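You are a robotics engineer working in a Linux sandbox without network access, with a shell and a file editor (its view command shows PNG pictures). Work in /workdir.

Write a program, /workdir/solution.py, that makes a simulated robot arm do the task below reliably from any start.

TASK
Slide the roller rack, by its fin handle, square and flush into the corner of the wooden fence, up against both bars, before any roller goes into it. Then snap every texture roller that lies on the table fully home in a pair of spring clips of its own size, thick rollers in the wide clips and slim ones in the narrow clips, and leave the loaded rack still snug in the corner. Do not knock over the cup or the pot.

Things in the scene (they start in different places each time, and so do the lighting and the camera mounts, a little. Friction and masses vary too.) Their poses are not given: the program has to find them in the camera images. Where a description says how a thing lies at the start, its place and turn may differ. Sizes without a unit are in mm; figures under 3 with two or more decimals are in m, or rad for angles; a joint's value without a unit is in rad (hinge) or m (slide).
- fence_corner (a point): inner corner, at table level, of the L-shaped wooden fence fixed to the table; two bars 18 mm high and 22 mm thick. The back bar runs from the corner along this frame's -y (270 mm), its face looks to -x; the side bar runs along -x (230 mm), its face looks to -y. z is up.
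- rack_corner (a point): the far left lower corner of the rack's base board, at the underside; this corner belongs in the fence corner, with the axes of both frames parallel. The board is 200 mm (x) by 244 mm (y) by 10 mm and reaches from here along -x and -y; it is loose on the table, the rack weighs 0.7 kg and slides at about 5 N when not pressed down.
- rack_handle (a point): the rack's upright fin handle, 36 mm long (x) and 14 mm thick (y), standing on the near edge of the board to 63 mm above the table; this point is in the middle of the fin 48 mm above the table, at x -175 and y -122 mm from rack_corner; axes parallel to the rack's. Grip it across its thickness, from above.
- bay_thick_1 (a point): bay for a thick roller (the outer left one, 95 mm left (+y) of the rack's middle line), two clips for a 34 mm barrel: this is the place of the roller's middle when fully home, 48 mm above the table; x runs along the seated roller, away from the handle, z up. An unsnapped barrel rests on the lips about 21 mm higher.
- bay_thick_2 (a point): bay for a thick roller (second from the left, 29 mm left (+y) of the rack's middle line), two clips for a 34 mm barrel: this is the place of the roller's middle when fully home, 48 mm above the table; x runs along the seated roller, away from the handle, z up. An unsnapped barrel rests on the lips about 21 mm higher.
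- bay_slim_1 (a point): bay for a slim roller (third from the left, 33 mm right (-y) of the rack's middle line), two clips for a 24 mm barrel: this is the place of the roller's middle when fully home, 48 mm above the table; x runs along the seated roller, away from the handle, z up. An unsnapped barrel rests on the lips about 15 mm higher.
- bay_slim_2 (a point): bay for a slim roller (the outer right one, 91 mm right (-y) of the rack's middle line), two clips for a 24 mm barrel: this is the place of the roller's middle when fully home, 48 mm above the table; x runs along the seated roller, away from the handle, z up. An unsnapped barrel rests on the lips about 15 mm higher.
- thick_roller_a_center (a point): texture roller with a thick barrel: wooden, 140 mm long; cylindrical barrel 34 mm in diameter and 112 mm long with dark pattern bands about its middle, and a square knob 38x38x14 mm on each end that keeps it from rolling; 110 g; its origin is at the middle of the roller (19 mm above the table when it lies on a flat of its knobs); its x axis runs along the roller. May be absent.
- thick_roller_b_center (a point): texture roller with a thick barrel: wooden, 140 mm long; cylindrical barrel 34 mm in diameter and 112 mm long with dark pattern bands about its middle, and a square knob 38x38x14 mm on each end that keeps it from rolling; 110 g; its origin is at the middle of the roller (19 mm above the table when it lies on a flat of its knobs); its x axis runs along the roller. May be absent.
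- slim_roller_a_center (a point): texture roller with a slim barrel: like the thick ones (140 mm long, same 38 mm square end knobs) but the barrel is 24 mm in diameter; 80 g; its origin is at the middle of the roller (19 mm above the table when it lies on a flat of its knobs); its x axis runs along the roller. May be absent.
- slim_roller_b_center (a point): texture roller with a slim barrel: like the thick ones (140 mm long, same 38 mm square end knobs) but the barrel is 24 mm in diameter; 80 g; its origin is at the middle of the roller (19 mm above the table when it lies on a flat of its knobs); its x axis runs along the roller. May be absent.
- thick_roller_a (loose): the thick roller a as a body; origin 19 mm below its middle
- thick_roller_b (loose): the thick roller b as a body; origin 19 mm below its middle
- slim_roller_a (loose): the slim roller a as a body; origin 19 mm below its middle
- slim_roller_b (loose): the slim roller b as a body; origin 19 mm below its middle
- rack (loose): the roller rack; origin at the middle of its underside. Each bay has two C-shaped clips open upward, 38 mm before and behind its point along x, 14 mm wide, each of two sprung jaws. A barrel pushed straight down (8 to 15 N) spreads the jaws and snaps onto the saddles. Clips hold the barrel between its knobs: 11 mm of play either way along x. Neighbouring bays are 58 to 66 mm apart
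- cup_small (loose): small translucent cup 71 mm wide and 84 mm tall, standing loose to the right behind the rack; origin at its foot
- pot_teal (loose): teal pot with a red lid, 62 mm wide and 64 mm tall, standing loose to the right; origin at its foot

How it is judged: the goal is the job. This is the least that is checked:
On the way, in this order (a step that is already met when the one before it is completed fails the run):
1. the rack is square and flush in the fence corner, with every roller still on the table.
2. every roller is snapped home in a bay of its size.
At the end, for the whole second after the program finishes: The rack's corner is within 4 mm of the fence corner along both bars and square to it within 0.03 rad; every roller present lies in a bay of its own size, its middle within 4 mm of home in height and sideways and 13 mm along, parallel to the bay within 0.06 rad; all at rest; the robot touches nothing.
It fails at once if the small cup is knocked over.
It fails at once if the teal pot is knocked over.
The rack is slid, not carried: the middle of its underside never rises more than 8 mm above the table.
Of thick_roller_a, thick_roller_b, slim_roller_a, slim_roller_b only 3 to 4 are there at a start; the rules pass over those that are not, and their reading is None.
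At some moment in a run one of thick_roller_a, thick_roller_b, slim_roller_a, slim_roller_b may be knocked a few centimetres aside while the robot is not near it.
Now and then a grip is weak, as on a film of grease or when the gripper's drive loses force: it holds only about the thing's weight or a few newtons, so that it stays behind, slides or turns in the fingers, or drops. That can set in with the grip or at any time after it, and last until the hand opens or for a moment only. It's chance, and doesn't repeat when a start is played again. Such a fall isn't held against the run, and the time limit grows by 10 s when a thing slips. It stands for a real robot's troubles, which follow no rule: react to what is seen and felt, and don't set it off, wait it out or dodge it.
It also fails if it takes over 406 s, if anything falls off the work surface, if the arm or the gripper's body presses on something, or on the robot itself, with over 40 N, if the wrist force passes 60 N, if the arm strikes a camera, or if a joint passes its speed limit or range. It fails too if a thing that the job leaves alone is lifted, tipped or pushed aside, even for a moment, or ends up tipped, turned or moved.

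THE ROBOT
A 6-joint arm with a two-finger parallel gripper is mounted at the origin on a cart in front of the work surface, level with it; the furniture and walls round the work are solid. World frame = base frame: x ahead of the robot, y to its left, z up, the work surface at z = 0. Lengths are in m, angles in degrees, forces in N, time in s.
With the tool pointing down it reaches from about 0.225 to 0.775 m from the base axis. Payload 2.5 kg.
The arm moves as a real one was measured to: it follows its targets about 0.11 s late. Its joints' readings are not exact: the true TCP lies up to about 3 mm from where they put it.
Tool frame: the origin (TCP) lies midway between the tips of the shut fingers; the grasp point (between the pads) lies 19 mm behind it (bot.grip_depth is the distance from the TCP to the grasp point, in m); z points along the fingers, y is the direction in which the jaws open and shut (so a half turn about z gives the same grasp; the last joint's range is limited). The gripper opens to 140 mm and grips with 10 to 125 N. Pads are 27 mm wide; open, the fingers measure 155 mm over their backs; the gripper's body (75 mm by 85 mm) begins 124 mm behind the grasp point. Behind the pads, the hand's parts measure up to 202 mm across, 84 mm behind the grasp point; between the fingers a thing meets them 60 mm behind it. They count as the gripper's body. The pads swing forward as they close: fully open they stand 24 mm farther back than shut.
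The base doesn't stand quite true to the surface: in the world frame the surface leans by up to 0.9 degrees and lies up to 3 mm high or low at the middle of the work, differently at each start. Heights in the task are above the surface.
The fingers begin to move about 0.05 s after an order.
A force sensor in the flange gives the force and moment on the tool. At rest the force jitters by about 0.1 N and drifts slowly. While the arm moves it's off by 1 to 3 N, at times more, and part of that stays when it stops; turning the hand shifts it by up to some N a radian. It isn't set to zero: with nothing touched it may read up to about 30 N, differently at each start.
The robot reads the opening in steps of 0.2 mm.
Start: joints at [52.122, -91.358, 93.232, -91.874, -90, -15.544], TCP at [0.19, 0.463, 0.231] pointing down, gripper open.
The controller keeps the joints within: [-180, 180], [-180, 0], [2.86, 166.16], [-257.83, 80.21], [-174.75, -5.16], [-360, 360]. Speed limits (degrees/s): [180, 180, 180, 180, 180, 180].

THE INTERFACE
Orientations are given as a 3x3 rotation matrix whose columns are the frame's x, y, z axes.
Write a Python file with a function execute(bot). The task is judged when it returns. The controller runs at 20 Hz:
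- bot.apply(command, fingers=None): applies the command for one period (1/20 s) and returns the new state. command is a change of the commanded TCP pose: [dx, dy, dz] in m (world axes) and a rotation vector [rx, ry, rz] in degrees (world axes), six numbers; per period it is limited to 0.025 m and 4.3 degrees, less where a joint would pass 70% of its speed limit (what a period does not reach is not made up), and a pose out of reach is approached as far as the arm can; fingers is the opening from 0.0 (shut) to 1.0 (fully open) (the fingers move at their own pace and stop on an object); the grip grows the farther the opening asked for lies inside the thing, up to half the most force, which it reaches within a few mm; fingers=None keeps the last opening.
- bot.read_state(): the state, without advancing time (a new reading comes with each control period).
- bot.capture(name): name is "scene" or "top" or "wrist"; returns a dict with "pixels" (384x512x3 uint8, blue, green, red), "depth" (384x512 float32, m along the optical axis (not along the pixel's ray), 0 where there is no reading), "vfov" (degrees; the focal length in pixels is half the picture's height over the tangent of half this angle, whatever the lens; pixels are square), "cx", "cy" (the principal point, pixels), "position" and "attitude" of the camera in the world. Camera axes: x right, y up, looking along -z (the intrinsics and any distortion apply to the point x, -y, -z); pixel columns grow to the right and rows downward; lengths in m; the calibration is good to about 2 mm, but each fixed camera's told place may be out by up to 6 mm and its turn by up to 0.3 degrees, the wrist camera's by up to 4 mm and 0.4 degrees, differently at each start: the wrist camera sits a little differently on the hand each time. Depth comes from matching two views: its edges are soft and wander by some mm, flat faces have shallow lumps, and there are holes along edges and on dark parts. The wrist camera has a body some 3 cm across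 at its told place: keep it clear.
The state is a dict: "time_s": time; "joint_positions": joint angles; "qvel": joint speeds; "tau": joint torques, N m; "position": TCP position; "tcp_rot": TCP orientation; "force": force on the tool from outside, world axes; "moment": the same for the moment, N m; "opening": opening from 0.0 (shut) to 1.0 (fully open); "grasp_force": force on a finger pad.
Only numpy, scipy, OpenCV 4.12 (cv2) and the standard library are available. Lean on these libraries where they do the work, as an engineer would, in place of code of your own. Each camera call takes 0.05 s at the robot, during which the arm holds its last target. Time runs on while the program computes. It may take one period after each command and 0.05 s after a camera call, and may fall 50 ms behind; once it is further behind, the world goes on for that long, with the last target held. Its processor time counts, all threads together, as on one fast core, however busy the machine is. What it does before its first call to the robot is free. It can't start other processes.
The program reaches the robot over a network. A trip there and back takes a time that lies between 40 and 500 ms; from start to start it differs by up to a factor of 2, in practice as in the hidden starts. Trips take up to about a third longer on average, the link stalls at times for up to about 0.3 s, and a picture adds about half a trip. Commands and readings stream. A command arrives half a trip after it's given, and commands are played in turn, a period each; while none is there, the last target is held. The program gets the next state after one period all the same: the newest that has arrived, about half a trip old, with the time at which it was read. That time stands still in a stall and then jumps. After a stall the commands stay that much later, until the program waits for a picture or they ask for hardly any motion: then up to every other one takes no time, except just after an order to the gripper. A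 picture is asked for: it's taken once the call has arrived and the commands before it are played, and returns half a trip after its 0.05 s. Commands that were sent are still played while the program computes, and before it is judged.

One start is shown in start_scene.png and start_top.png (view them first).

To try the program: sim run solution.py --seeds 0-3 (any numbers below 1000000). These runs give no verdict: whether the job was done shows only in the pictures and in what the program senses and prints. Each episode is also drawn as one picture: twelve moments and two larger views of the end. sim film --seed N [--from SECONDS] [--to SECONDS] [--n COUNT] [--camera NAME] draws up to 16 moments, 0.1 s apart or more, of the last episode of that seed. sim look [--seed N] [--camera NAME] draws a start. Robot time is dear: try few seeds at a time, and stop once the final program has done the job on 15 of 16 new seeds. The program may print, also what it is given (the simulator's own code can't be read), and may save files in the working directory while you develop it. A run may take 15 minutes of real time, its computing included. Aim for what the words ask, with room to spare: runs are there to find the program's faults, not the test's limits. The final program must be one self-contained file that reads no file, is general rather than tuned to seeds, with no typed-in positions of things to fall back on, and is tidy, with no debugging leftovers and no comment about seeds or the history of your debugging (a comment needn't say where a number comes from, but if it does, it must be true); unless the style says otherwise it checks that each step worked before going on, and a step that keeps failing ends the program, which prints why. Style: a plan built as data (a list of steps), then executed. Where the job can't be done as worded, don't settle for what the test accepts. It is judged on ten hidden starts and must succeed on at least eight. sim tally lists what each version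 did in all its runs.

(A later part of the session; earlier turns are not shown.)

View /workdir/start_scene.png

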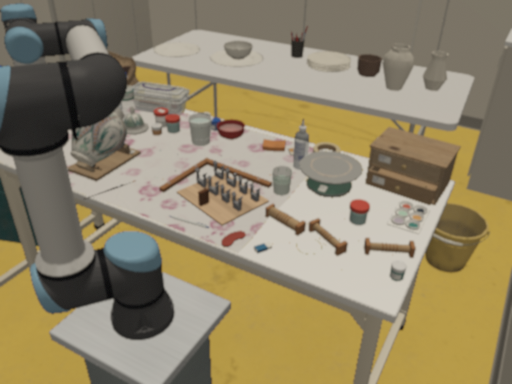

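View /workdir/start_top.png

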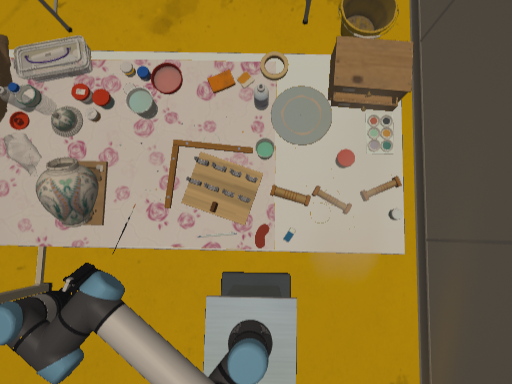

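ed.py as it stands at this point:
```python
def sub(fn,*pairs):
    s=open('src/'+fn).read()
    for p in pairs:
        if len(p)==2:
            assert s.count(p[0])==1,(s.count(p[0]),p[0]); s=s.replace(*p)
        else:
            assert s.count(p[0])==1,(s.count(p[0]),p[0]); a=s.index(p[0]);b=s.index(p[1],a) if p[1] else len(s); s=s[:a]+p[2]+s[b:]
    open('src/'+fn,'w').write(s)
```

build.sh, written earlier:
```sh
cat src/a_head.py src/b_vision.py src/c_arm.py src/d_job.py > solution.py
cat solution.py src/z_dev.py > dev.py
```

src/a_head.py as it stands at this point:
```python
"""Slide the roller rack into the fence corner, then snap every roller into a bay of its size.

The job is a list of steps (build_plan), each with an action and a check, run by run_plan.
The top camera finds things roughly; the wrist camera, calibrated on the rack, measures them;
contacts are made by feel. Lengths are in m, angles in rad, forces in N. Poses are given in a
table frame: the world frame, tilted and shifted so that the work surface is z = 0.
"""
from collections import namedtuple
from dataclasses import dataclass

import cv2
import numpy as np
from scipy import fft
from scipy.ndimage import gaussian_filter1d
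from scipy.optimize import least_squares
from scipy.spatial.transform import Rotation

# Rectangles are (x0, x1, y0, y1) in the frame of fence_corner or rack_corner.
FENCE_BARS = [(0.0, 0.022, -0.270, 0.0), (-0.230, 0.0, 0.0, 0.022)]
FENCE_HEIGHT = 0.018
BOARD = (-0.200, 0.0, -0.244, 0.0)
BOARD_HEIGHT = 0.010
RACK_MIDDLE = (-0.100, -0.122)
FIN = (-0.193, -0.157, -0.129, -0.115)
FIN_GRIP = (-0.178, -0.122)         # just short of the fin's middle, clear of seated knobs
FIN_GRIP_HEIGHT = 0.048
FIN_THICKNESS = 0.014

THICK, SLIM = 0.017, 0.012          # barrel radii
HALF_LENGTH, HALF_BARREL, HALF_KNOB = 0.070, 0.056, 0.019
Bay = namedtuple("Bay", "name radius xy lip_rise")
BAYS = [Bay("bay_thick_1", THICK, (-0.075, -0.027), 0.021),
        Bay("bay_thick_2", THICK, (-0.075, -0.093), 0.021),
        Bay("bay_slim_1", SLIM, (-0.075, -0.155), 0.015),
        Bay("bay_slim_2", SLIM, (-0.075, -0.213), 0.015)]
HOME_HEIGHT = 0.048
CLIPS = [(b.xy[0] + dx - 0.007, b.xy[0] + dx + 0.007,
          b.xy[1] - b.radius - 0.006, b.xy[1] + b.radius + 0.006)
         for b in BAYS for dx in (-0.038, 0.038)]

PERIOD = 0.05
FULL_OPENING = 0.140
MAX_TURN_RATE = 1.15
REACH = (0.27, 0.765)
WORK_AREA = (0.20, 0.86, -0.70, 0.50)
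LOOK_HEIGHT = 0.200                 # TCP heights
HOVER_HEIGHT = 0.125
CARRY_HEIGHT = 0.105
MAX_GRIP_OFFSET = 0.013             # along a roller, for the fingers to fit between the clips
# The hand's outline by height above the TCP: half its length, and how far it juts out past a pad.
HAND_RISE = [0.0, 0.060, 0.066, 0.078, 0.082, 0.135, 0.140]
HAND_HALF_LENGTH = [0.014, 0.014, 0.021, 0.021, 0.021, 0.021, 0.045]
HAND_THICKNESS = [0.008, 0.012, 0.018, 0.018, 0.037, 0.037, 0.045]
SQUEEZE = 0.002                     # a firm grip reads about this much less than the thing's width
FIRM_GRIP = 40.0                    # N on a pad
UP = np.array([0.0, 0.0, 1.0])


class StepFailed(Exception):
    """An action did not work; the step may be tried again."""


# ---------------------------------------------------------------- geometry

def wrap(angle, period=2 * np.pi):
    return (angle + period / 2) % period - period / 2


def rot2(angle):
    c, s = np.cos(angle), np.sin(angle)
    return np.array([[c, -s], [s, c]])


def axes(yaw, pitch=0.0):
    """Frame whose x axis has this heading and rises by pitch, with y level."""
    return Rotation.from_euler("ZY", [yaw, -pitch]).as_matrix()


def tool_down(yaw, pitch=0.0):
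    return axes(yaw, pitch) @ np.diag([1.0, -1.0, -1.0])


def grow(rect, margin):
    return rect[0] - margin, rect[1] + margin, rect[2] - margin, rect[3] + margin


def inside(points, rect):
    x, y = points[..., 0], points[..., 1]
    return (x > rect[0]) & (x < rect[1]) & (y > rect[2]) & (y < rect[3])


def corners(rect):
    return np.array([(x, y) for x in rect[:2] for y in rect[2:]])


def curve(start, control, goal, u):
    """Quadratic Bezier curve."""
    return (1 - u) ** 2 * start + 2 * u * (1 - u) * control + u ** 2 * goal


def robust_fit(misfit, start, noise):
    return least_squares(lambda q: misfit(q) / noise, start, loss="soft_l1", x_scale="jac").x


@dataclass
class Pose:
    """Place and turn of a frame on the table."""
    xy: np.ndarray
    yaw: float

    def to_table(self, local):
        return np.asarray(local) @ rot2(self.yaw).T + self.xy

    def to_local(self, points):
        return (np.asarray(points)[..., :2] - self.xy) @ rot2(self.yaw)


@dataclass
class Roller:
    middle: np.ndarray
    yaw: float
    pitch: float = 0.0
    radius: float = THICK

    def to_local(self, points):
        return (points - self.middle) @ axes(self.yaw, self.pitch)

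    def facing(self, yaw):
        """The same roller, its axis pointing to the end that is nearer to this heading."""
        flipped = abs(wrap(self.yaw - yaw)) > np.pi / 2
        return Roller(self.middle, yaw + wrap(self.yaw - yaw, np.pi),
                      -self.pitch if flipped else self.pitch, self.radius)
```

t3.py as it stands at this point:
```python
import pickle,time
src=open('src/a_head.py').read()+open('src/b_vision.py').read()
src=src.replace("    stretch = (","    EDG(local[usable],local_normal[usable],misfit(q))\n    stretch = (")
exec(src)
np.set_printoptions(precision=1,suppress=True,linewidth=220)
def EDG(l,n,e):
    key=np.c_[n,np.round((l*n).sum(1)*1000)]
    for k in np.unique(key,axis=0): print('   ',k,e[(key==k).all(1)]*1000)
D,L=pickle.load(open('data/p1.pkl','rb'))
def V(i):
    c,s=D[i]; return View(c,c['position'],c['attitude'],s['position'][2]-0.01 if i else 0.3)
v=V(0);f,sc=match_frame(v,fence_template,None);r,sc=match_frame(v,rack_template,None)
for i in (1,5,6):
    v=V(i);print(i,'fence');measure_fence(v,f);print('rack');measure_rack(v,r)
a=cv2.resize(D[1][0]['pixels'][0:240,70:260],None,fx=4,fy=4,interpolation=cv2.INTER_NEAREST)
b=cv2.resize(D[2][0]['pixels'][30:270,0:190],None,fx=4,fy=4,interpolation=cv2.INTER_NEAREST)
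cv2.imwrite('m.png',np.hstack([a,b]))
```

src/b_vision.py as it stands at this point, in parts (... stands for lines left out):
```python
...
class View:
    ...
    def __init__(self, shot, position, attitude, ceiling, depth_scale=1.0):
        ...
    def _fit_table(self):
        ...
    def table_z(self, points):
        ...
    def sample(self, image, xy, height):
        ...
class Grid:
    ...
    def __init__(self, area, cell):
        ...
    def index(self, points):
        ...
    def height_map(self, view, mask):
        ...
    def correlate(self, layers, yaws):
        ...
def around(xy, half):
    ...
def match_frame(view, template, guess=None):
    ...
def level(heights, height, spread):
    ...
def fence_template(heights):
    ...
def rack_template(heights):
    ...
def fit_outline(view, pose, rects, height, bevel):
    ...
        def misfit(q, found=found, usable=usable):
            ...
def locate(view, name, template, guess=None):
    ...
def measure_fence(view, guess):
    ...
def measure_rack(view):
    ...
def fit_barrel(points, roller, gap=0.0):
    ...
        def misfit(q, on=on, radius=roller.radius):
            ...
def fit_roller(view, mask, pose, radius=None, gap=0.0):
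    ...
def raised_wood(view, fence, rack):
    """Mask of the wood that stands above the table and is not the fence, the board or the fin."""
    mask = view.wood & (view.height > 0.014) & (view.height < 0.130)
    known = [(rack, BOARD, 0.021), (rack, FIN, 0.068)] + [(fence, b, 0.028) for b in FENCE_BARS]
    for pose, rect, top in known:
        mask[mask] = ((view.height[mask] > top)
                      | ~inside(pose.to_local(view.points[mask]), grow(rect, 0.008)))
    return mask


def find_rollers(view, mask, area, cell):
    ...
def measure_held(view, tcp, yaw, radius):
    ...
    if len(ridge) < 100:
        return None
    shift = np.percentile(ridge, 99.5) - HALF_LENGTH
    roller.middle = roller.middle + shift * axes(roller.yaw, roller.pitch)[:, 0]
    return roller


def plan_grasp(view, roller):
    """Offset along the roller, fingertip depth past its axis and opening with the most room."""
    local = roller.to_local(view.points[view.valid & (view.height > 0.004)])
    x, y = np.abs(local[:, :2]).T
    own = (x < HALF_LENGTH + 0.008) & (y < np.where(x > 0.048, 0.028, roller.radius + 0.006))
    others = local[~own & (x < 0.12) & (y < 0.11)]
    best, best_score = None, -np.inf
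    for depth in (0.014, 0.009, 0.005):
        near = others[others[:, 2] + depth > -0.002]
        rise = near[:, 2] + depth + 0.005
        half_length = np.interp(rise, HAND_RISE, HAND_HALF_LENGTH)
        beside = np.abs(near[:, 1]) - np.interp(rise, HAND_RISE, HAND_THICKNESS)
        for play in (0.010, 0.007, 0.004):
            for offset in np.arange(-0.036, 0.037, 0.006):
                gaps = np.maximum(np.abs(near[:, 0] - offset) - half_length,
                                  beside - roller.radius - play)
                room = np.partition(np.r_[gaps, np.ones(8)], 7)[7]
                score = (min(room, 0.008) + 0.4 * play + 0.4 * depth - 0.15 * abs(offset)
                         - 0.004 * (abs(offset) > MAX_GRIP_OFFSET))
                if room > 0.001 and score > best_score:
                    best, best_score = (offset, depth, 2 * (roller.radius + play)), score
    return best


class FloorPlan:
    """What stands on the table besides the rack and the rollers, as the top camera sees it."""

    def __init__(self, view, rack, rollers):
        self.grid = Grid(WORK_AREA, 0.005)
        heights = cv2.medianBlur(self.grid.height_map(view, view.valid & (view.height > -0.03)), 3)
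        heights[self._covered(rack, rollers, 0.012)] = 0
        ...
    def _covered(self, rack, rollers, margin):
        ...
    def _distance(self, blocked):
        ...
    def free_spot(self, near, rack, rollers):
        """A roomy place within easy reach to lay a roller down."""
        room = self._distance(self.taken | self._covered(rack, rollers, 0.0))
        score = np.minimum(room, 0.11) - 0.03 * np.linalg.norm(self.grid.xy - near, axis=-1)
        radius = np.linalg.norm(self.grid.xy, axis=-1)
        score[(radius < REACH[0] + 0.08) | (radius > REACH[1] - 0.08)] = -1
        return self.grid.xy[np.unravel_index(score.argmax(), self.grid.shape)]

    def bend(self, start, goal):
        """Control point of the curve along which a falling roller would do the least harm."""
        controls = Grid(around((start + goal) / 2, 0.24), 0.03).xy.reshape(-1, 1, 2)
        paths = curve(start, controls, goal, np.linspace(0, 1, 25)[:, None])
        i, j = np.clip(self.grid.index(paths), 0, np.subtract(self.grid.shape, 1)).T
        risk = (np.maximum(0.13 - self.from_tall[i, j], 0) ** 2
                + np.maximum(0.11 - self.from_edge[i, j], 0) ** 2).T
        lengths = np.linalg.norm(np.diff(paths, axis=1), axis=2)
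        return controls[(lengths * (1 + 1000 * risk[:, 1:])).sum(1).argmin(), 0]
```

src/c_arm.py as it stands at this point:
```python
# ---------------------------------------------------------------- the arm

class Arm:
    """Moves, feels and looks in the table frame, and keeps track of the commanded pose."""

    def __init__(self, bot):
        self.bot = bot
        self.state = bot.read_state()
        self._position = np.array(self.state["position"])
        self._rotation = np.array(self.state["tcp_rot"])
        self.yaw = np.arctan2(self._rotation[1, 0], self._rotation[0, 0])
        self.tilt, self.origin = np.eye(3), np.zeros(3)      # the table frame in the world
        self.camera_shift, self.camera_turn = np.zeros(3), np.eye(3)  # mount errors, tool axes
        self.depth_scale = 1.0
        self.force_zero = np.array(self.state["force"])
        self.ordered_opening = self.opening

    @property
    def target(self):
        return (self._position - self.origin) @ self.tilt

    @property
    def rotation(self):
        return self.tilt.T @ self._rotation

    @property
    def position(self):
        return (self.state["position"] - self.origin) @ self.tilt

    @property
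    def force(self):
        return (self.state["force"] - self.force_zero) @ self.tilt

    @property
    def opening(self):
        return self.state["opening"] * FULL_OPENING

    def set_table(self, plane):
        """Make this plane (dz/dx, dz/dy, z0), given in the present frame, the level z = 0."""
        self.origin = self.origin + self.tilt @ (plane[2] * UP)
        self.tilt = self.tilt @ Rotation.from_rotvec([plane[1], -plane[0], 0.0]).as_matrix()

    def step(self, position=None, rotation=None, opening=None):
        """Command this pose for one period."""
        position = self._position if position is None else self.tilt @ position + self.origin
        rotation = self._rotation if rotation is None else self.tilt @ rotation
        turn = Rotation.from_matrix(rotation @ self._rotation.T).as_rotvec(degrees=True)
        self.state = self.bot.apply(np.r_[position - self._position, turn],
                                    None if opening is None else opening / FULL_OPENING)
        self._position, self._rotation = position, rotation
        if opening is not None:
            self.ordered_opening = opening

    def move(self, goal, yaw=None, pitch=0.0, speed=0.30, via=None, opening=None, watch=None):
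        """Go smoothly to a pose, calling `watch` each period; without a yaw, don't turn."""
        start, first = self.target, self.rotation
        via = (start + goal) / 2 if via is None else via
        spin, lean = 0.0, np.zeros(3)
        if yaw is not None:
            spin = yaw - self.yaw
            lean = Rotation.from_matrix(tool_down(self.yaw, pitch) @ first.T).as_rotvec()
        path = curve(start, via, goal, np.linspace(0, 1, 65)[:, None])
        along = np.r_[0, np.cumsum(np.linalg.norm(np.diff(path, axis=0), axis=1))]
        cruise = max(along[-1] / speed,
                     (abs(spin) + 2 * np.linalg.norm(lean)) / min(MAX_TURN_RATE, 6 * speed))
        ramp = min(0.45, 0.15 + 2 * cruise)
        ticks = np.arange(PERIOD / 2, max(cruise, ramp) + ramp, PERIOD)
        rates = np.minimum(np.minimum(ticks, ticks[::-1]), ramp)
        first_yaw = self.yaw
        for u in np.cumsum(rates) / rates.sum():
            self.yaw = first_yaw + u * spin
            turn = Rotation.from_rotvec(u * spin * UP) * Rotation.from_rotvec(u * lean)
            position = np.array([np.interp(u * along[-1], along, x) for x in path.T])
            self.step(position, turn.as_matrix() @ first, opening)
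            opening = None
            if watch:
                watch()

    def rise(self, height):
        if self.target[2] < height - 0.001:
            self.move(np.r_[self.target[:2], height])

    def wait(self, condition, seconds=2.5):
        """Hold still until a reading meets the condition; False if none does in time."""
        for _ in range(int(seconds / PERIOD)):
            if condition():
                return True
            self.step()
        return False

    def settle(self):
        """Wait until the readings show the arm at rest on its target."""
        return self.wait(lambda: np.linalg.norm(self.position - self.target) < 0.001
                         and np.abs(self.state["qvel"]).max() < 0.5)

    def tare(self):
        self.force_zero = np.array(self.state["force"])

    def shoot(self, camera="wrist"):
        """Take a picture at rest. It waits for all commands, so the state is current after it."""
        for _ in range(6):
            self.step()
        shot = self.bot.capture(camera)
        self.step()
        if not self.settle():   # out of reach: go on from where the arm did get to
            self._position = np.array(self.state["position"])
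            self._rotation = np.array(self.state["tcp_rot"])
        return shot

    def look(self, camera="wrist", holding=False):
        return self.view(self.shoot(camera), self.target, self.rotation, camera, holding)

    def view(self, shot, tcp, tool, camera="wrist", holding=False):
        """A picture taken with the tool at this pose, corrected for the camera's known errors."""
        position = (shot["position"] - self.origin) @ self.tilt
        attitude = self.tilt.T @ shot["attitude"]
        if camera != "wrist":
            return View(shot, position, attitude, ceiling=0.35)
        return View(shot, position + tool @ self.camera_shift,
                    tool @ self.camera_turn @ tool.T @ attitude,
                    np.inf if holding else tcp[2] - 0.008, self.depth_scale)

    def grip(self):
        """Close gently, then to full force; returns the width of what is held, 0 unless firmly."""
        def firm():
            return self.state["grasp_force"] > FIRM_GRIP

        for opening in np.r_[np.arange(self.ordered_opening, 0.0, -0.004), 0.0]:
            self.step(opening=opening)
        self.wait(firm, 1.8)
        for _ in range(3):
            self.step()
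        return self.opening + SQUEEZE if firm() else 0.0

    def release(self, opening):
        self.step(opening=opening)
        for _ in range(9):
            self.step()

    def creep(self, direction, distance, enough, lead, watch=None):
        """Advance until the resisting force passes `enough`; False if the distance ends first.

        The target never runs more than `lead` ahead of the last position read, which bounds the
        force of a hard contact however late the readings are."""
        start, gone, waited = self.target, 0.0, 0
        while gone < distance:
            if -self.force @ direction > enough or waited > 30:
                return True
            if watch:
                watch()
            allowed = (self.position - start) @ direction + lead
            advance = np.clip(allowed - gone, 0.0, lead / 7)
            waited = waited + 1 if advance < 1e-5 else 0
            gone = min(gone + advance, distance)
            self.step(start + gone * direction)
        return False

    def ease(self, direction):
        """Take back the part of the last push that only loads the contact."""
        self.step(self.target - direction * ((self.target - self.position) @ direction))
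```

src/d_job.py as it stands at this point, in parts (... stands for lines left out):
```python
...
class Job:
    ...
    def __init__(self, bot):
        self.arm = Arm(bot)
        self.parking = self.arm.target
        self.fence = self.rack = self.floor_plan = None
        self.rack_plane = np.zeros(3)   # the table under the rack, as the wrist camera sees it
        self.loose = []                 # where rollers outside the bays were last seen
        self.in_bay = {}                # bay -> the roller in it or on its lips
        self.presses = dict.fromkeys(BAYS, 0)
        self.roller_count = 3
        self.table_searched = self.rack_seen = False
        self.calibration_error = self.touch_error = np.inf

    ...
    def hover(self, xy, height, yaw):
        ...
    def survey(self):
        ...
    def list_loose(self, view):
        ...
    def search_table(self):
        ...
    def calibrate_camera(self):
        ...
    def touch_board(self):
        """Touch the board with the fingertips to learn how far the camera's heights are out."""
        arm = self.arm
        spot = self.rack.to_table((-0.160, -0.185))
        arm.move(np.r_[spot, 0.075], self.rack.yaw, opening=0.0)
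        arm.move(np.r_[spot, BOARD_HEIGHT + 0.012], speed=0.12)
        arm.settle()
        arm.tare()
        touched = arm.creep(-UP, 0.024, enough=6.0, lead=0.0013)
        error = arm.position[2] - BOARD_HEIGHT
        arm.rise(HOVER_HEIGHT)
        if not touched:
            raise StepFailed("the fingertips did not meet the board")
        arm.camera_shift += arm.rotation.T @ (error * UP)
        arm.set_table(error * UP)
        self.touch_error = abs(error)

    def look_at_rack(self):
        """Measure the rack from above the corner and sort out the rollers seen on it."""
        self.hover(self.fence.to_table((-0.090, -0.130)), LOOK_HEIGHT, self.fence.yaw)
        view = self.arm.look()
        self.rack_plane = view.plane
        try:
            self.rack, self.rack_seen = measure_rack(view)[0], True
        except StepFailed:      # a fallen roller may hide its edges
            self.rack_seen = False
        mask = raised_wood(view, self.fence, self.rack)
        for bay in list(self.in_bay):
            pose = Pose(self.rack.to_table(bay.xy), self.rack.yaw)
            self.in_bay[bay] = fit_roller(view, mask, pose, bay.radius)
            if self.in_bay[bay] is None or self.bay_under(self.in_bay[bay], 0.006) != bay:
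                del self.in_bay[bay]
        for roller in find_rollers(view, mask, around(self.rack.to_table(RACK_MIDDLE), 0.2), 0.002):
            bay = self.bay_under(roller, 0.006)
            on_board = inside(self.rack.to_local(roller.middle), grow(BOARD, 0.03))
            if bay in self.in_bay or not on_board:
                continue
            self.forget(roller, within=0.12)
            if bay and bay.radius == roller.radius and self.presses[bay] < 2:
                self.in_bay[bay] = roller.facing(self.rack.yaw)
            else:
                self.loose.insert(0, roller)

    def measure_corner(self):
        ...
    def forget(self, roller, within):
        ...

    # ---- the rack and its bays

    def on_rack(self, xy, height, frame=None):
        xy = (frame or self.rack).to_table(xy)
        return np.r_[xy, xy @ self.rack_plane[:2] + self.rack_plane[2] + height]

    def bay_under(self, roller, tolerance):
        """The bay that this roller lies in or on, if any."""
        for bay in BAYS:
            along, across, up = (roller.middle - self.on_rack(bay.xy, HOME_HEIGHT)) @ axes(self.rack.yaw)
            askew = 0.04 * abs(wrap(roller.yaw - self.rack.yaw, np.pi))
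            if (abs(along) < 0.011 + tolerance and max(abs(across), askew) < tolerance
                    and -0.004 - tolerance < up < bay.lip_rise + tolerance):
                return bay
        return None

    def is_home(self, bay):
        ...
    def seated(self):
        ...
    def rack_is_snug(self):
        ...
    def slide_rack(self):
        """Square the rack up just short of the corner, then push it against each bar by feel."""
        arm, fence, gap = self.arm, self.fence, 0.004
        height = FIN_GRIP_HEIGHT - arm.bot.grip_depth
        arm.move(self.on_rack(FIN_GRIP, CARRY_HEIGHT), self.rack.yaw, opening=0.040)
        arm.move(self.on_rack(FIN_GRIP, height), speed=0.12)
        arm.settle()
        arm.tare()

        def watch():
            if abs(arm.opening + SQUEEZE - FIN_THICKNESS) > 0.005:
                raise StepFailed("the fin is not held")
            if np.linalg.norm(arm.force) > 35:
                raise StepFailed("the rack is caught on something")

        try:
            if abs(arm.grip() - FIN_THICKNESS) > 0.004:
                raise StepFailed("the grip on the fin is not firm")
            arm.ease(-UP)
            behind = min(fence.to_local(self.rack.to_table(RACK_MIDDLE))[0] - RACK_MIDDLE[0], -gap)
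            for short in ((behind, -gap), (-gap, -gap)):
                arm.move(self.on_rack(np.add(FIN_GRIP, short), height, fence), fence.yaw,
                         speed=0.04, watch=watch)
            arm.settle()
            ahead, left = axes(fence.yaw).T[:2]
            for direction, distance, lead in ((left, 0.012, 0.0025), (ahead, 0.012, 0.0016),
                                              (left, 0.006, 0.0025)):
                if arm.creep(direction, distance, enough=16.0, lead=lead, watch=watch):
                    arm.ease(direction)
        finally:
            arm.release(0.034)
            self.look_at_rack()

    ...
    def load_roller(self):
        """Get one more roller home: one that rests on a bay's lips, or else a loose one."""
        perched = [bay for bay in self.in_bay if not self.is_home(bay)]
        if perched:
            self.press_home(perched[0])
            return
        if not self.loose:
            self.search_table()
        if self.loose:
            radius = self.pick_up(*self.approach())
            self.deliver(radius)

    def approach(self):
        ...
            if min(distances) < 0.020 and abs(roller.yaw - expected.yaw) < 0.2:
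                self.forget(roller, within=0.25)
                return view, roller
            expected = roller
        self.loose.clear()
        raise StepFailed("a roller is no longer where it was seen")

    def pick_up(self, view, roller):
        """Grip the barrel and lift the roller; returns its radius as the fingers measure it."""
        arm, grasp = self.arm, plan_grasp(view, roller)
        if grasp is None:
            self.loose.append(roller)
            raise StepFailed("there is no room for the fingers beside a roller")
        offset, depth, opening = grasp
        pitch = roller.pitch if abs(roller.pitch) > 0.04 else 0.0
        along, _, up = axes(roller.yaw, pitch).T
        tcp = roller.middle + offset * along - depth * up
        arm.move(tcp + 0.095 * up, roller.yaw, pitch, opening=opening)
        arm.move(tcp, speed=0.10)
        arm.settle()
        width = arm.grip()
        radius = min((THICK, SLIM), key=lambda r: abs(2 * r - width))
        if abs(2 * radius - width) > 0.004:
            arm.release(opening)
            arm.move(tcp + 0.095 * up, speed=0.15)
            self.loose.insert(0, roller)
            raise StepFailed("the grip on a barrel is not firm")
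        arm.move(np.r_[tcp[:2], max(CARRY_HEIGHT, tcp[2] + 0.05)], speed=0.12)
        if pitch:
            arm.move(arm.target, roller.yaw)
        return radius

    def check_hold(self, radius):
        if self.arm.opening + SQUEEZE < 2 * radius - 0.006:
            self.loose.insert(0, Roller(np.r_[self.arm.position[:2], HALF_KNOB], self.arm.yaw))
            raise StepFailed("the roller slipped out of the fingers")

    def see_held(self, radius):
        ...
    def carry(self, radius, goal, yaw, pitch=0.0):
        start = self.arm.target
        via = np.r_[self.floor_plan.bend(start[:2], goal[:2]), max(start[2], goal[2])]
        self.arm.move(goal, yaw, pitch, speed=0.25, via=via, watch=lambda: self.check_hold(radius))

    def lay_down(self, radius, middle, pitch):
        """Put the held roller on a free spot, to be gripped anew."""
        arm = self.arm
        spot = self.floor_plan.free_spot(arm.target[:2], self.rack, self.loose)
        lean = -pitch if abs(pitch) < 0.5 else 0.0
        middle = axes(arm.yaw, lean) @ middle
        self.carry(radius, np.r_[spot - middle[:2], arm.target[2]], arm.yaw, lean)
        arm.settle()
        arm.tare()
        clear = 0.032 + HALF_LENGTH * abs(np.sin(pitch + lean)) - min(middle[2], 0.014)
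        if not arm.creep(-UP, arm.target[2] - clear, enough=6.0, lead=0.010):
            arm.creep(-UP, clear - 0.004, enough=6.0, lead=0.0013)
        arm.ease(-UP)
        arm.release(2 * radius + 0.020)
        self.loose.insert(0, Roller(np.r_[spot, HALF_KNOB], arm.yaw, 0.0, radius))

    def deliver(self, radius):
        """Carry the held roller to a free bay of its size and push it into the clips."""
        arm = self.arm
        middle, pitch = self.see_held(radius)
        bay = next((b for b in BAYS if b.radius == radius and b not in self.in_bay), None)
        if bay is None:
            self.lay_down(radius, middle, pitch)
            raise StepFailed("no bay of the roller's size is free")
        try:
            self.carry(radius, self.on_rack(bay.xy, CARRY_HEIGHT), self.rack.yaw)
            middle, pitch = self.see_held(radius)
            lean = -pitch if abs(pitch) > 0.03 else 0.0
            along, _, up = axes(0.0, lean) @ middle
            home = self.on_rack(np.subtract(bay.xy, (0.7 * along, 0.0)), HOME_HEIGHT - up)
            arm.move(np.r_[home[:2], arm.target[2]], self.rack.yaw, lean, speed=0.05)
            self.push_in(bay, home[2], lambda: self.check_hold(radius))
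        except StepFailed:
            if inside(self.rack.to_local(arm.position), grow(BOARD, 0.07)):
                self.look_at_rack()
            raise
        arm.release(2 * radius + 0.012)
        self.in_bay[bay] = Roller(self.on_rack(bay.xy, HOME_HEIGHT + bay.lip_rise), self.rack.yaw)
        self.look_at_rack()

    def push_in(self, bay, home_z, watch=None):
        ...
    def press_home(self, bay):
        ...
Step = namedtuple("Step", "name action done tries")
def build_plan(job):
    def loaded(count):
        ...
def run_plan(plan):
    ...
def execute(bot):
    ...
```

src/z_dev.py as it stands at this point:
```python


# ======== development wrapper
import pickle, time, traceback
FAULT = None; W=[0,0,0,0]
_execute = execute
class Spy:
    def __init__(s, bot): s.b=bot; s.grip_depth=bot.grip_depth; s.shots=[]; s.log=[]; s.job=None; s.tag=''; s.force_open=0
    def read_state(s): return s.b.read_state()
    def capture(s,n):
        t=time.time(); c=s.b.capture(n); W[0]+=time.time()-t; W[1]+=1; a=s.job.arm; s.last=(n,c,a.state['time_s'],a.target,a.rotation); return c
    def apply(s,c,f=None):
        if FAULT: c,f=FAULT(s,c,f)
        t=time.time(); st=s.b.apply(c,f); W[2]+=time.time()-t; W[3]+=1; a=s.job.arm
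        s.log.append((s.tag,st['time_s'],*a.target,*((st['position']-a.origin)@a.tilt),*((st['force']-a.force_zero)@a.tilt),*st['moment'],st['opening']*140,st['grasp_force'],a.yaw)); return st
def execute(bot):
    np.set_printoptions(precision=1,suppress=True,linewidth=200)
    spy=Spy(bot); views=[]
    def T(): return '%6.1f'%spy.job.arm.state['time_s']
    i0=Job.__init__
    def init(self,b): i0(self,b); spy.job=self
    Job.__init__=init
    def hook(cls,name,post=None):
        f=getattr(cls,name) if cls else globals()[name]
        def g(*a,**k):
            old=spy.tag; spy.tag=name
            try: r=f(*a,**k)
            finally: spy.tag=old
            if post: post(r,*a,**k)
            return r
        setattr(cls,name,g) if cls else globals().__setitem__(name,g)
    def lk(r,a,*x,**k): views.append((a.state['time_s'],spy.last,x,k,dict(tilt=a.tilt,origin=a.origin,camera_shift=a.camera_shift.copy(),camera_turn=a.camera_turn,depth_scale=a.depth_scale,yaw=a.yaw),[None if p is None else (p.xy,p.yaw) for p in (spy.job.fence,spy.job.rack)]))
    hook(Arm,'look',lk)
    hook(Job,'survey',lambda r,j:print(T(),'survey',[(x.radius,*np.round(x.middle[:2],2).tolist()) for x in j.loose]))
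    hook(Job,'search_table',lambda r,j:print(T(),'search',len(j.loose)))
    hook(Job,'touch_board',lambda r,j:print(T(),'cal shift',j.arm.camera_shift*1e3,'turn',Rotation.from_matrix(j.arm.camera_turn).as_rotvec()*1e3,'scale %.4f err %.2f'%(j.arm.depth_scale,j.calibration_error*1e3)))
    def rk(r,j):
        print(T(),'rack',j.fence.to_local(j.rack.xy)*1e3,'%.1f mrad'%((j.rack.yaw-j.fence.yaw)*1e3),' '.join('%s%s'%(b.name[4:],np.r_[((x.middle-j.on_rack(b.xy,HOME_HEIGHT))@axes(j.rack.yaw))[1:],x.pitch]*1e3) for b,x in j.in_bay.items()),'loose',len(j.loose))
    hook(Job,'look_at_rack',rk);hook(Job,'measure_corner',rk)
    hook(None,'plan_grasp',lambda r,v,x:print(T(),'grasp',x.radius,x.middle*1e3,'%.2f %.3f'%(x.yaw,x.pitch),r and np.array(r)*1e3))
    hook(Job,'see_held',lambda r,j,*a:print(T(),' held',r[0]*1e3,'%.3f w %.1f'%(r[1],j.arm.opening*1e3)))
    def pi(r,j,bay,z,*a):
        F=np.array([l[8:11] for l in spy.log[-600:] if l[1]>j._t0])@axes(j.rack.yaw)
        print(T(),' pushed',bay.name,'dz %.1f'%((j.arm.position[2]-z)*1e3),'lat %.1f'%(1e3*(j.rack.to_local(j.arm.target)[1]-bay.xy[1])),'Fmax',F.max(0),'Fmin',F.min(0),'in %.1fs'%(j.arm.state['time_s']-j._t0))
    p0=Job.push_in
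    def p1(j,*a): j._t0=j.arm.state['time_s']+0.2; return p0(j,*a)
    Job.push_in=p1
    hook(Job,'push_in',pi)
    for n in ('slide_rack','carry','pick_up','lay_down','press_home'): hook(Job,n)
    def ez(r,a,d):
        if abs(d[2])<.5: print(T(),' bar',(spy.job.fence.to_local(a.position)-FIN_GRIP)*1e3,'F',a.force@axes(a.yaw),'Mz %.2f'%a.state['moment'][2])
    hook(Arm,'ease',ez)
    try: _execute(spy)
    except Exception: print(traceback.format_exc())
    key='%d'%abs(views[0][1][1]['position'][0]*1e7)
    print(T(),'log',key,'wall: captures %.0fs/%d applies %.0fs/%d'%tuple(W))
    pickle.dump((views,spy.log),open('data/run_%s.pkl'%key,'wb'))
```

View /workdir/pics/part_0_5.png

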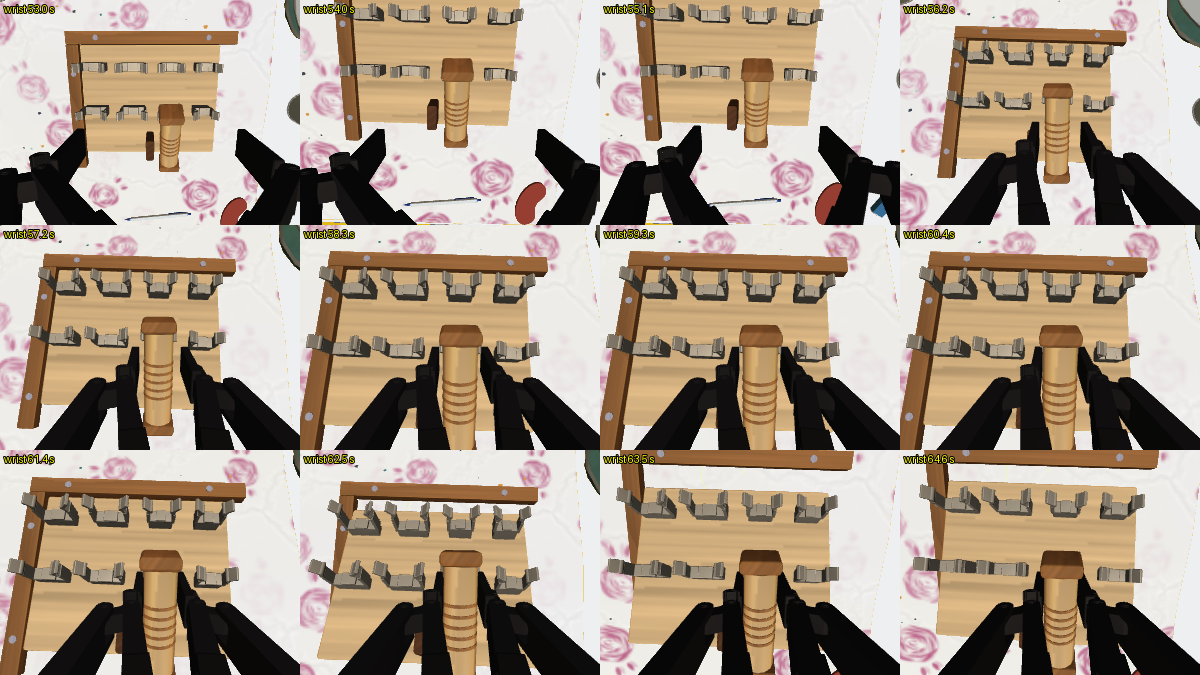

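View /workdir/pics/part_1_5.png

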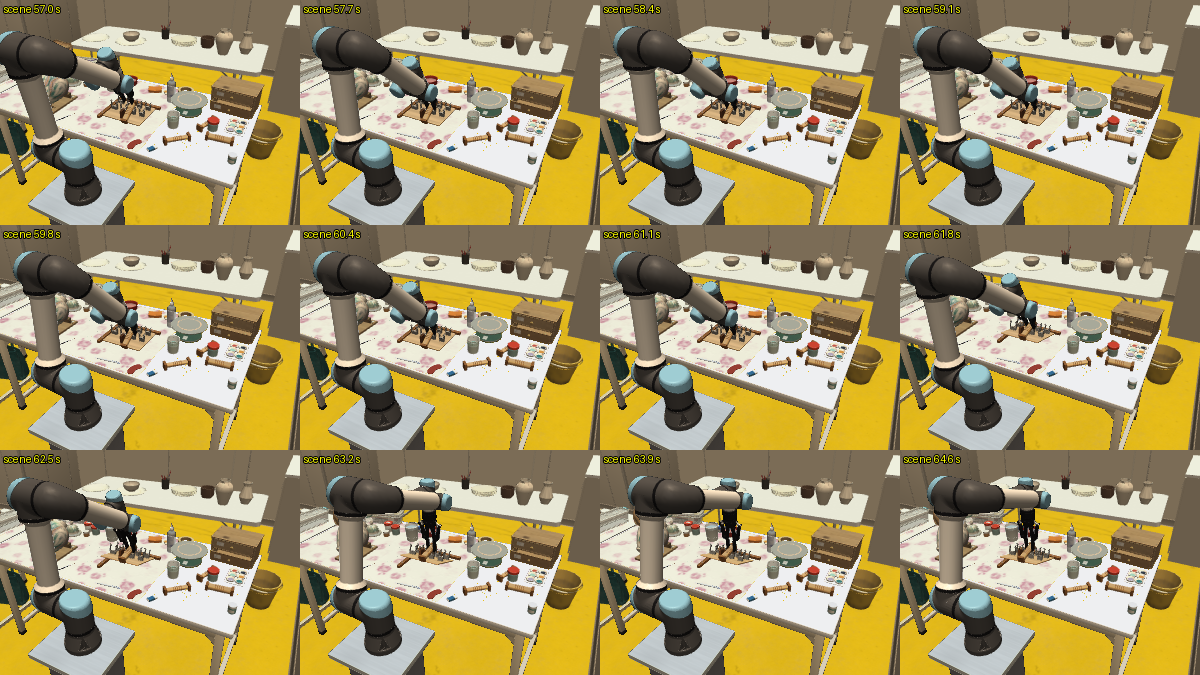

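```bash
cd /workdir; python3 - <<'E'
from ed import sub
sub('a_head.py',("FIN_GRIP_HEIGHT = 0.048\n","FIN_GRIP_HEIGHT, FIN_HEIGHT = 0.048, 0.063\n"),("HOME_HEIGHT = 0.048\n","HOME_HEIGHT, CLIP_HEIGHT = 0.048, 0.068\n"),
("b.radius - 0.006, b.xy[1] + b.radius + 0.006","b.radius - 0.007, b.xy[1] + b.radius + 0.007"))
sub('b_vision.py',
("(rack, FIN, 0.068)] + [(fence, b, 0.028) for b in FENCE_BARS]","(rack, FIN, FIN_HEIGHT + 0.005)]\n    known += [(fence, bar, FENCE_HEIGHT + 0.010) for bar in FENCE_BARS]"),
("def plan_grasp(","class FloorPlan",'''# ---------------------------------------------------------------- room for the hand

Grasp = namedtuple("Grasp", "offset depth opening room")


def rack_uprights(rack):
    """Points that fill the fin and the clips, which a roller lying on them may hide."""
    points = []
    for rect, top in [(FIN, FIN_HEIGHT)] + [(clip, CLIP_HEIGHT) for clip in CLIPS]:
        xy = rack.to_table(Grid(rect, 0.002).xy.reshape(-1, 2))
        points += [np.c_[xy, np.full(len(xy), z)] for z in np.linspace(BOARD_HEIGHT, top, 8)]
    return np.vstack(points)


def plan_grasp(view, roller, rack, failed):
    """The grasp with room for the hand that is nearest the roller's middle, or None.

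    Its offset is along the roller and its depth is that of the fingertips past the axis.
    Places on the barrel near the `failed` points are not tried again."""
    local = roller.to_local(view.points[view.valid & (view.height > 0.004)])
    x, y = np.abs(local[:, :2]).T
    own = (x < HALF_LENGTH + 0.008) & (y < np.where(x > 0.048, 0.028, roller.radius + 0.006))
    others = np.vstack([local[~own], roller.to_local(rack_uprights(rack))])
    others = others[inside(others, (-0.11, 0.11, -0.09, 0.09))]
    offsets = [offset for offset in np.linspace(-0.042, 0.042, 15)
               if all(np.linalg.norm(roller.to_local(p) - [offset, 0, 0]) > 0.009 for p in failed)]
    best, best_score = None, -np.inf
    for depth in (0.014, 0.009, 0.005):
        near = others[others[:, 2] + depth > -0.002]
        rise = near[:, 2] + depth + 0.005
        half_length = np.interp(rise, HAND_RISE, HAND_HALF_LENGTH)
        beside = np.abs(near[:, 1]) - np.interp(rise, HAND_RISE, HAND_THICKNESS) - roller.radius
        for play in (0.010, 0.007, 0.004):
            for offset in offsets:
                gaps = np.maximum(np.abs(near[:, 0] - offset) - half_length, beside - play)
                room = np.partition(np.r_[gaps, np.ones(8)], 7)[7]   # a few points may be noise
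                score = (min(room, 0.008) + 0.4 * play + 0.4 * depth - 0.15 * abs(offset)
                         - 0.004 * (abs(offset) > MAX_GRIP_OFFSET))
                if room > 0.001 and score > best_score:
                    best = Grasp(offset, depth, 2 * (roller.radius + play), room)
                    best_score = score
    return best


'''),
("def bend(self, start, goal):","def bend(self, start, goal, rack):"),
("        risk = (np.maximum(0.13","        lengths =",'''        from_fin = np.linalg.norm(paths - rack.to_table(FIN_GRIP), axis=2)
        risk = (np.maximum(0.13 - self.from_tall[i, j].T, 0) ** 2
                + np.maximum(0.11 - self.from_edge[i, j].T, 0) ** 2
                + 0.5 * np.maximum(0.09 - from_fin, 0) ** 2)
'''))
sub('c_arm.py',("waited > 30","waited > 40"),
("        def firm():","    def release",'''        for opening in np.r_[np.arange(self.ordered_opening, 0.0, -0.004), 0.0]:
            self.step(opening=opening)
        self.wait(self.grips_firmly)
        for _ in range(3):
            self.step()
        return self.opening + SQUEEZE if self.grips_firmly() else 0.0

    def grips_firmly(self):
        return self.state["grasp_force"] > FIRM_GRIP

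'''))
sub('d_job.py',
("within=0.12)","within=0.20)"),
("        self.presses = dict","        self.failed_grasps = []         # places on barrels where the fingers met something else\n        self.presses = dict"),
("            if abs(arm.opening + SQUEEZE - FIN_THICKNESS) > 0.005:\n                raise StepFailed(\"the fin is not held\")",
 "            if not arm.grips_firmly() or abs(arm.opening + SQUEEZE - FIN_THICKNESS) > 0.004:\n                raise StepFailed(\"the fin is not held firmly\")"),
("            if abs(arm.grip() - FIN_THICKNESS) > 0.004:\n                raise StepFailed(\"the grip on the fin is not firm\")\n","            arm.grip()\n            watch()\n"),
("            radius = self.pick_up(*self.approach())\n            self.deliver(radius)\n",'''            view, roller = self.approach()
            grasp = plan_grasp(view, roller, self.rack, self.failed_grasps)
            if grasp is None:
                self.loose.append(roller)
                raise StepFailed("there is no room for the fingers beside a roller")
            radius = self.pick_up(roller, grasp)
            if abs(grasp.offset) > MAX_GRIP_OFFSET:
                self.lay_down(radius, np.array([-grasp.offset, 0.0, grasp.depth]), 0.0)
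            else:
                self.deliver(radius)
'''),
("    def pick_up(","    def check_hold",'''    def pick_up(self, roller, grasp):
        """Grip the barrel and lift the roller; returns its radius as the fingers measure it.

        Where there is little room, or the rack is near, the hand goes in and out by feel."""
        arm = self.arm
        pitch = roller.pitch if abs(roller.pitch) > 0.04 else 0.0
        along, _, up = axes(roller.yaw, pitch).T
        spot = roller.middle + grasp.offset * along
        tcp = spot - grasp.depth * up
        tight = grasp.room < 0.004 or self.near_rack(roller.middle)

        def back_out(reason, spot_is_bad):
            arm.release(grasp.opening)
            arm.move(tcp + 0.095 * up, speed=0.08)
            self.loose.insert(0, roller)
            if spot_is_bad:
                self.failed_grasps.append(spot)
            return StepFailed(reason)

        arm.move(tcp + 0.095 * up, roller.yaw, pitch, opening=grasp.opening)
        if tight:
            arm.move(tcp + 0.040 * up, speed=0.10)
            arm.settle()
            arm.tare()
            if arm.creep(-up, 0.040, enough=6.0, lead=0.003) or not arm.settle():
                raise back_out("the fingers met something on their way to a roller", True)
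        else:
            arm.move(tcp, speed=0.10)
            arm.settle()
        arm.tare()
        width = arm.grip()
        radius = min((THICK, SLIM), key=lambda r: abs(2 * r - width))
        if abs(2 * radius - width) > 0.004:
            raise back_out("the fingers have no firm grip on a barrel", width > 0)
        if tight:
            if arm.creep(up, 0.016, enough=3.2, lead=0.003):
                arm.move(tcp, speed=0.02)
                raise back_out("a roller is caught on something", True)
            arm.move(tcp + 0.050 * up, speed=0.08)
        arm.move(np.r_[arm.target[:2], max(CARRY_HEIGHT, tcp[2] + 0.06)], speed=0.12)
        if pitch:
            arm.move(arm.target, roller.yaw)
        return radius

'''),
("bend(start[:2], goal[:2])","bend(start[:2], goal[:2], self.rack)"),
("        via = np.r_[self.floor_plan.bend(start[:2], goal[:2], self.rack), max(start[2], goal[2])]\n",
 "        bend = self.floor_plan.bend(start[:2], goal[:2], self.rack)\n        via = np.r_[bend, max(start[2], goal[2])]\n"),
("enough=6.0, lead=0.0013)\n        arm.ease(-UP)\n        arm.release(2","enough=6.0, lead=0.002)\n        arm.ease(-UP)\n        arm.release(2"),
("            if inside(self.rack.to_local(arm.position), grow(BOARD, 0.07)):\n","            if self.near_rack(arm.position):\n"),
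("            on_board = inside(self.rack.to_local(roller.middle), grow(BOARD, 0.03))\n            if bay in self.in_bay or not on_board:","            if bay in self.in_bay or not self.near_rack(roller.middle):"),
("    def bay_under(",'''    def near_rack(self, point):
        return bool(inside(self.rack.to_local(point), grow(BOARD, 0.05)))

    def bay_under('''),
)
sub('z_dev.py',("lambda r,v,x:print","lambda r,v,x,*a:print"),("r and np.array(r)*1e3","r and np.minimum(np.array(r)*1e3,99)"),
("    try: _execute(spy)","""    spy.key=None
    try: _execute(spy)"""))
E
sh build.sh
cat >> src/f_drop.py <<'E'
_pg=plan_grasp
def plan_grasp(view,roller,rack,failed):
    _st['g']=_st.get('g',0)+1
    if _st['g'] in OFFC: failed=list(failed)+[roller.middle+axes(roller.yaw)[:,0]*o for o in (-.012,0,.012)]
    return _pg(view,roller,rack,failed)
_F=FAULT
def FAULT(s,c,f):
    if FINSLIP and s.tag=='slide_rack' and s.job.arm.grips_firmly():
        _st['fin']=_st.get('fin',0)+1
        if _st['fin']==FINSLIP: f=0.108; print('   INJECT fin slip')
    return _F(s,c,f)
E
(cat dev.py src/f_drop.py; echo "DROPS={1:-0.16,4:-0.12,7:-0.20};OFFC=[3];FINSLIP=25") > drop.py; time sim run drop.py --seeds 5,12,15
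```

```text
seed 5: ran (296.32 s, 4.47 s of it while the program computed)
  peaks (forces smoothed over 0.04 s; joint_speed as a share of its limit): {'wrist_N': 31.09, 'joint_speed': 0.49}
  printed:
       0.9 survey [(0.017, 0.42, -0.29), (0.017, 0.57, -0.41), (0.012, 0.48, -0.21), (0.012, 0.66, -0.27)]
      18.0 cal shift [-1.4 -1.2 -3.2] turn [-0.2  0.9 -0. ] scale 1.0083 err 0.13
      20.4 rack [  -9.4 -102.1] -247.4 mrad  loose 4
       INJECT fin slip
      29.4 rack [-27.7 -20.9] -74.5 mrad  loose 4
    slide the rack into the corner, try 1: the fin is not held firmly
      39.2  bar [-3.6  1.2] F [ -0.3 -16.2   2.7] Mz 0.05
      41.3  bar [-0.5  0.8] F [-19.3  -4.7  19.4] Mz 0.28
      42.4  bar [-0.7  1.2] F [ -7.9 -16.7   9.4] Mz 0.34
      45.7 rack [-0.5  0.2] 0.5 mrad  loose 4
      49.1 grasp 0.017 [ 424.  -289.3   18.7] -0.97 -0.001 [ 0.  14.  54.  38.4]
      55.3  held [-0.  -0.4 13.5] -0.002 w 30.5
       INJECT drop, carry 1 [-149.4 -151.5]
      60.5 rack [-0.5  0.2] 0.5 mrad  loose 4
    load roller 1, try 1: the roller slipped out of the fingers
      62.5 grasp 0.017 [552.1 108.2  49.6] 0.03 0.489 [30.  5. 54.  2.]
      97.6 grasp 0.017 [505.  399.6  19.2] 0.03 0.003 [-24.  14.  54.  13.]
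     117.0 grasp 0.017 [480.  399.   19.3] 0.02 0.000 [ 0.  14.  54.  21.6]
    load roller 1, try 4: the roller slipped out of the fingers
     124.9 grasp 0.017 [480.1 398.1  19.2] 0.02 -0.002 [ 0.  14.  54.  15.6]
     131.0  held [-0.8 -0.2 12.8] -0.001 w 30.5
       INJECT drop, carry 4 [-235.1  133. ]
    load roller 1, try 5: the roller slipped out of the fingers
     136.3 grasp 0.017 [470.2 390.5  19.2] 0.11 -0.002 [ 0.  14.  48.   8.3]
     142.3  held [-0.  -0.3 13.8] 0.002 w 30.7
     144.7  held [-0.2 -0.3 13.7] -0.003 w 30.7
     154.2  pushed bay_thick_1 dz -0.2 lat -0.0 Fmax [ 0.7  1.2 18.1] Fmin [-4.5 -2.  -1.1] in 9.0s
     157.6 rack [-0.5  0.1] 0.3 mrad thick_1[-0.2 -0.6 -4.8] loose 3
     161.2 grasp 0.017 [ 576.2 -406.3   18.5] -1.48 -0.003 [ 0.  14.  54.  25.1]
     167.2  held [-1.2 -0.4 13.8] -0.001 w 30.7
     171.1  held [-0.8 -0.4 13.8] -0.001 w 30.7
     180.4  pushed bay_thick_2 dz -0.4 lat -0.0 Fmax [ 0.6  1.2 18.4] Fmin [-5.4 -0.9 -0.9] in 8.8s
     183.8 rack [-0.4  0.2] 0.4 mrad thick_1[-0.1 -0.7 -0.7] thick_2[-0.4 -0.6  5.1] loose 2
     186.7 grasp 0.012 [ 480.4 -215.3   18.4] -0.82 -0.005 [ 0.  14.  44.  64.8]
     192.9  held [-0.7 -0.3 14. ] -0.001 w 20.4
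       INJECT drop, carry 7 [-130.4 -194.4]
     198.6 rack [-0.5  0.3] 0.1 mrad thick_1[-0.1 -0.6 -1.2] thick_2[-0.4 -0.6  4. ] loose 2
    load roller 3, try 1: the roller slipped out of the fingers
     200.8 grasp 0.012 [550.5  84.1  50. ] -0.09 0.494 [ 0. 14. 44. 17.]
     221.0  held [ 2.  -0.2 12.9] 0.017 w 20.4
     222.9  held [ 1.1 -0.6 12.7] 0.011 w 20.4
     231.5  pushed bay_slim_1 dz -0.6 lat 0.0 Fmax [ 1.3  0.8 18.5] Fmin [-4.6 -1.  -0.8] in 8.0s
     234.6 rack [-0.5  0.3] 0.6 mrad thick_1[-0.2 -0.5  0.3] thick_2[-0.6 -0.5  3. ] slim_1[-0.8 -0.4  6.9] loose 1
     240.0 grasp 0.012 [ 678.3 -309.4   18.3] -0.35 -0.001 [42.   9.  32.   1.4]
     272.6 grasp 0.012 [ 526.6 -305.9   18.4] -0.37 -0.003 [ 0.  14.  44.  65.1]
     278.7  held [-0.8 -0.3 13.9] -0.003 w 20.4
     282.2  held [-1.  -0.3 13.9] -0.004 w 20.4
     290.9  pushed bay_slim_2 dz -0.6 lat 0.0 Fmax [ 1.   1.3 20.3] Fmin [-6.  -0.6 -0.9] in 8.0s
     294.3 rack [-0.6  0.4] 1.3 mrad thick_1[-0.2 -0.6  2.5] thick_2[-0.6 -0.5 -1.2] slim_1[-0.8 -0.4  4.4] slim_2[-1.  -0.7  5. ] loose 0
    Done: 4 rollers are home and the rack is snug in the corner.
     294.3 log 3717234 wall: captures 88s/38 applies 826s/5287
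seed 12: ran (190.75 s, 2.61 s of it while the program computed)
  peaks (forces smoothed over 0.04 s; joint_speed as a share of its limit): {'wrist_N': 31.6, 'joint_speed': 0.54}
  printed:
       0.7 survey [(0.017, 0.61, -0.25), (0.017, 0.46, -0.28), (0.012, 0.6, -0.36)]
      18.1 cal shift [ 0.2 -0.5  1.1] turn [-4.   1.9 -0. ] scale 1.0032 err 0.07
      20.2 rack [-30.3 -99.4] -191.3 mrad  loose 3
       INJECT fin slip
      29.0 rack [-40.9 -31.6] -93.7 mrad  loose 3
    slide the rack into the corner, try 1: the fin is not held firmly
      38.3  bar [-3.5  1.4] F [ -1.9 -16.9   8.4] Mz -0.04
      40.4  bar [-0.6  1. ] F [-19.7  -7.9  19.7] Mz 0.03
      41.2  bar [-0.9  1.4] F [-11.6 -19.2  15.5] Mz 0.10
      44.5 rack [-0.2  0.1] -0.3 mrad  loose 3
      47.7 grasp 0.017 [ 612.6 -258.6   18.1] 0.25 -0.003 [ 0. 14. 54. 17.]
      53.6  held [-0.2 -0.3 13.8] -0.003 w 30.7
       INJECT drop, carry 1 [-113.  -153.5]
      59.1 rack [-0.8  0.3] 2.2 mrad  loose 3
    load roller 1, try 1: the roller slipped out of the fingers
      61.0 grasp 0.017 [511.  198.2  48.5] -0.10 0.500 [30.   9.  54.   3.7]
      93.7 grasp 0.017 [521.9  -0.8  18.4] -0.10 -0.002 [-24.   14.   54.   40.4]
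     112.5 grasp 0.017 [499.9  -0.7  18.4] -0.10 -0.001 [ 0.  14.  54.  64.7]
     118.4  held [ 1.2 -0.4 13.8] -0.002 w 30.7
       INJECT drop, carry 4 [ -89.3 -119.6]
     123.5 rack [-0.2  0.1] -0.6 mrad thick_2[-0.6 19.   9.4] loose 2
    load roller 1, try 4: the roller slipped out of the fingers
     133.2  pushed bay_thick_2 dz -0.2 lat -0.0 Fmax [ 1.1  1.5 17.5] Fmin [-5.2 -0.4 -1.9] in 7.7s
     135.9 rack [-0.9  0.5] 3.2 mrad thick_2[-0.6 -0.4 -0.9] loose 2
     139.3 grasp 0.017 [ 468.3 -282.8   18.2] 0.30 -0.000 [ 0.  14.  54.  64.7]
     145.2  held [ 3.8 -0.3 13.8] -0.003 w 30.7
     149.1  held [ 3.9 -0.1 13.7] -0.003 w 30.5
     158.1  pushed bay_thick_1 dz -0.2 lat -0.0 Fmax [ 0.7  2.  20. ] Fmin [-5.4 -1.4 -1.2] in 8.3s
     161.3 rack [-0.3  0.2] 0.3 mrad thick_2[-0.4 -0.4  2.9] thick_1[-0.7 -0.6 -7. ] loose 1
     164.9 grasp 0.012 [ 603.1 -364.4   17.9] 0.67 -0.004 [ 0.  14.  44.  48.2]
     170.8  held [ 1.4  0.1 14.1] -0.004 w 20.4
     174.6  held [ 1.2 -0.1 14.1] -0.005 w 20.4
     182.5  pushed bay_slim_1 dz -0.6 lat -0.0 Fmax [ 0.5  1.6 22.5] Fmin [-6.3 -0.5 -0.6] in 7.4s
     185.7 rack [-0.6  0.4] 2.1 mrad thick_2[-0.5 -0.5 -5.8] thick_1[-0.8 -0.7 -4.1] slim_1[-0.4 -0.6  3.5] loose 0
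     189.1 search 0
    Done: 3 rollers are home and the rack is snug in the corner.
     189.1 log 3641103 wall: captures 54s/25 applies 480s/3439
seed 15: stopped at 96.62 s: the arm or the gripper's body pressed on something with over 40 N (gripper body on jar_stand_c2) (96.62 s, 1.62 s of it while the program computed)
  peaks (forces smoothed over 0.04 s; joint_speed as a share of its limit): {'wrist_N': 44.46, 'joint_speed': 0.54}
  printed:
       0.8 survey [(0.017, 0.42, -0.35), (0.017, 0.6, -0.38), (0.012, 0.51, -0.1), (0.012, 0.44, -0.2)]
      16.9 cal shift [0.4 2.7 0.5] turn [-3.7  6.7  0. ] scale 1.0013 err 0.02
      18.9 rack [-37.1 -89.8] -77.2 mrad  loose 4
      26.2 rack [-37.5 -90.2] -75.1 mrad  loose 4
    slide the rack into the corner, try 1: the fin is not held firmly
       INJECT fin slip
      34.9 rack [-35.1 -54.1] -95.1 mrad  loose 4
    slide the rack into the corner, try 2: the fin is not held firmly
      44.3  bar [-3.4  2.3] F [ -2.3 -17.4   9.4] Mz -0.21
      48.8  bar [1.5 1.8] F [-16.1  -5.5   9.2] Mz -0.10
      49.6  bar [1.3 2.2] F [ -4.  -16.2   3.4] Mz -0.05
      52.7 rack [-0.2  0.8] -0.3 mrad  loose 4
      56.3 grasp 0.017 [ 425.1 -353.1   18.3] -1.21 0.005 [ 0.  14.  54.  53.7]
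    load roller 1, try 1: the roller slipped out of the fingers
      63.9 grasp 0.017 [ 424.4 -353.4   18.2] -1.21 0.002 [ 0.  14.  54.  54.4]
      69.5  held [ 0.9 -0.2 13.8] -0.000 w 30.7
       INJECT drop, carry 1 [-106.2 -154.1]
      75.0 rack [-0.1  0.8] -0.4 mrad  loose 4
    load roller 1, try 2: the roller slipped out of the fingers
      77.0 grasp 0.017 [565.2 177.6  71.3] -0.15 0.076 [30. 14. 54. 12.]
seed 5 drawn, picture: /workdir/pics/film_35_5.png
seed 12 drawn, picture: /workdir/pics/film_35_12.png
seed 15 drawn, picture: /workdir/pics/film_35_15.png
3 run

real	15m53.797s
user	0m0.071s
sys	0m0.018s
```

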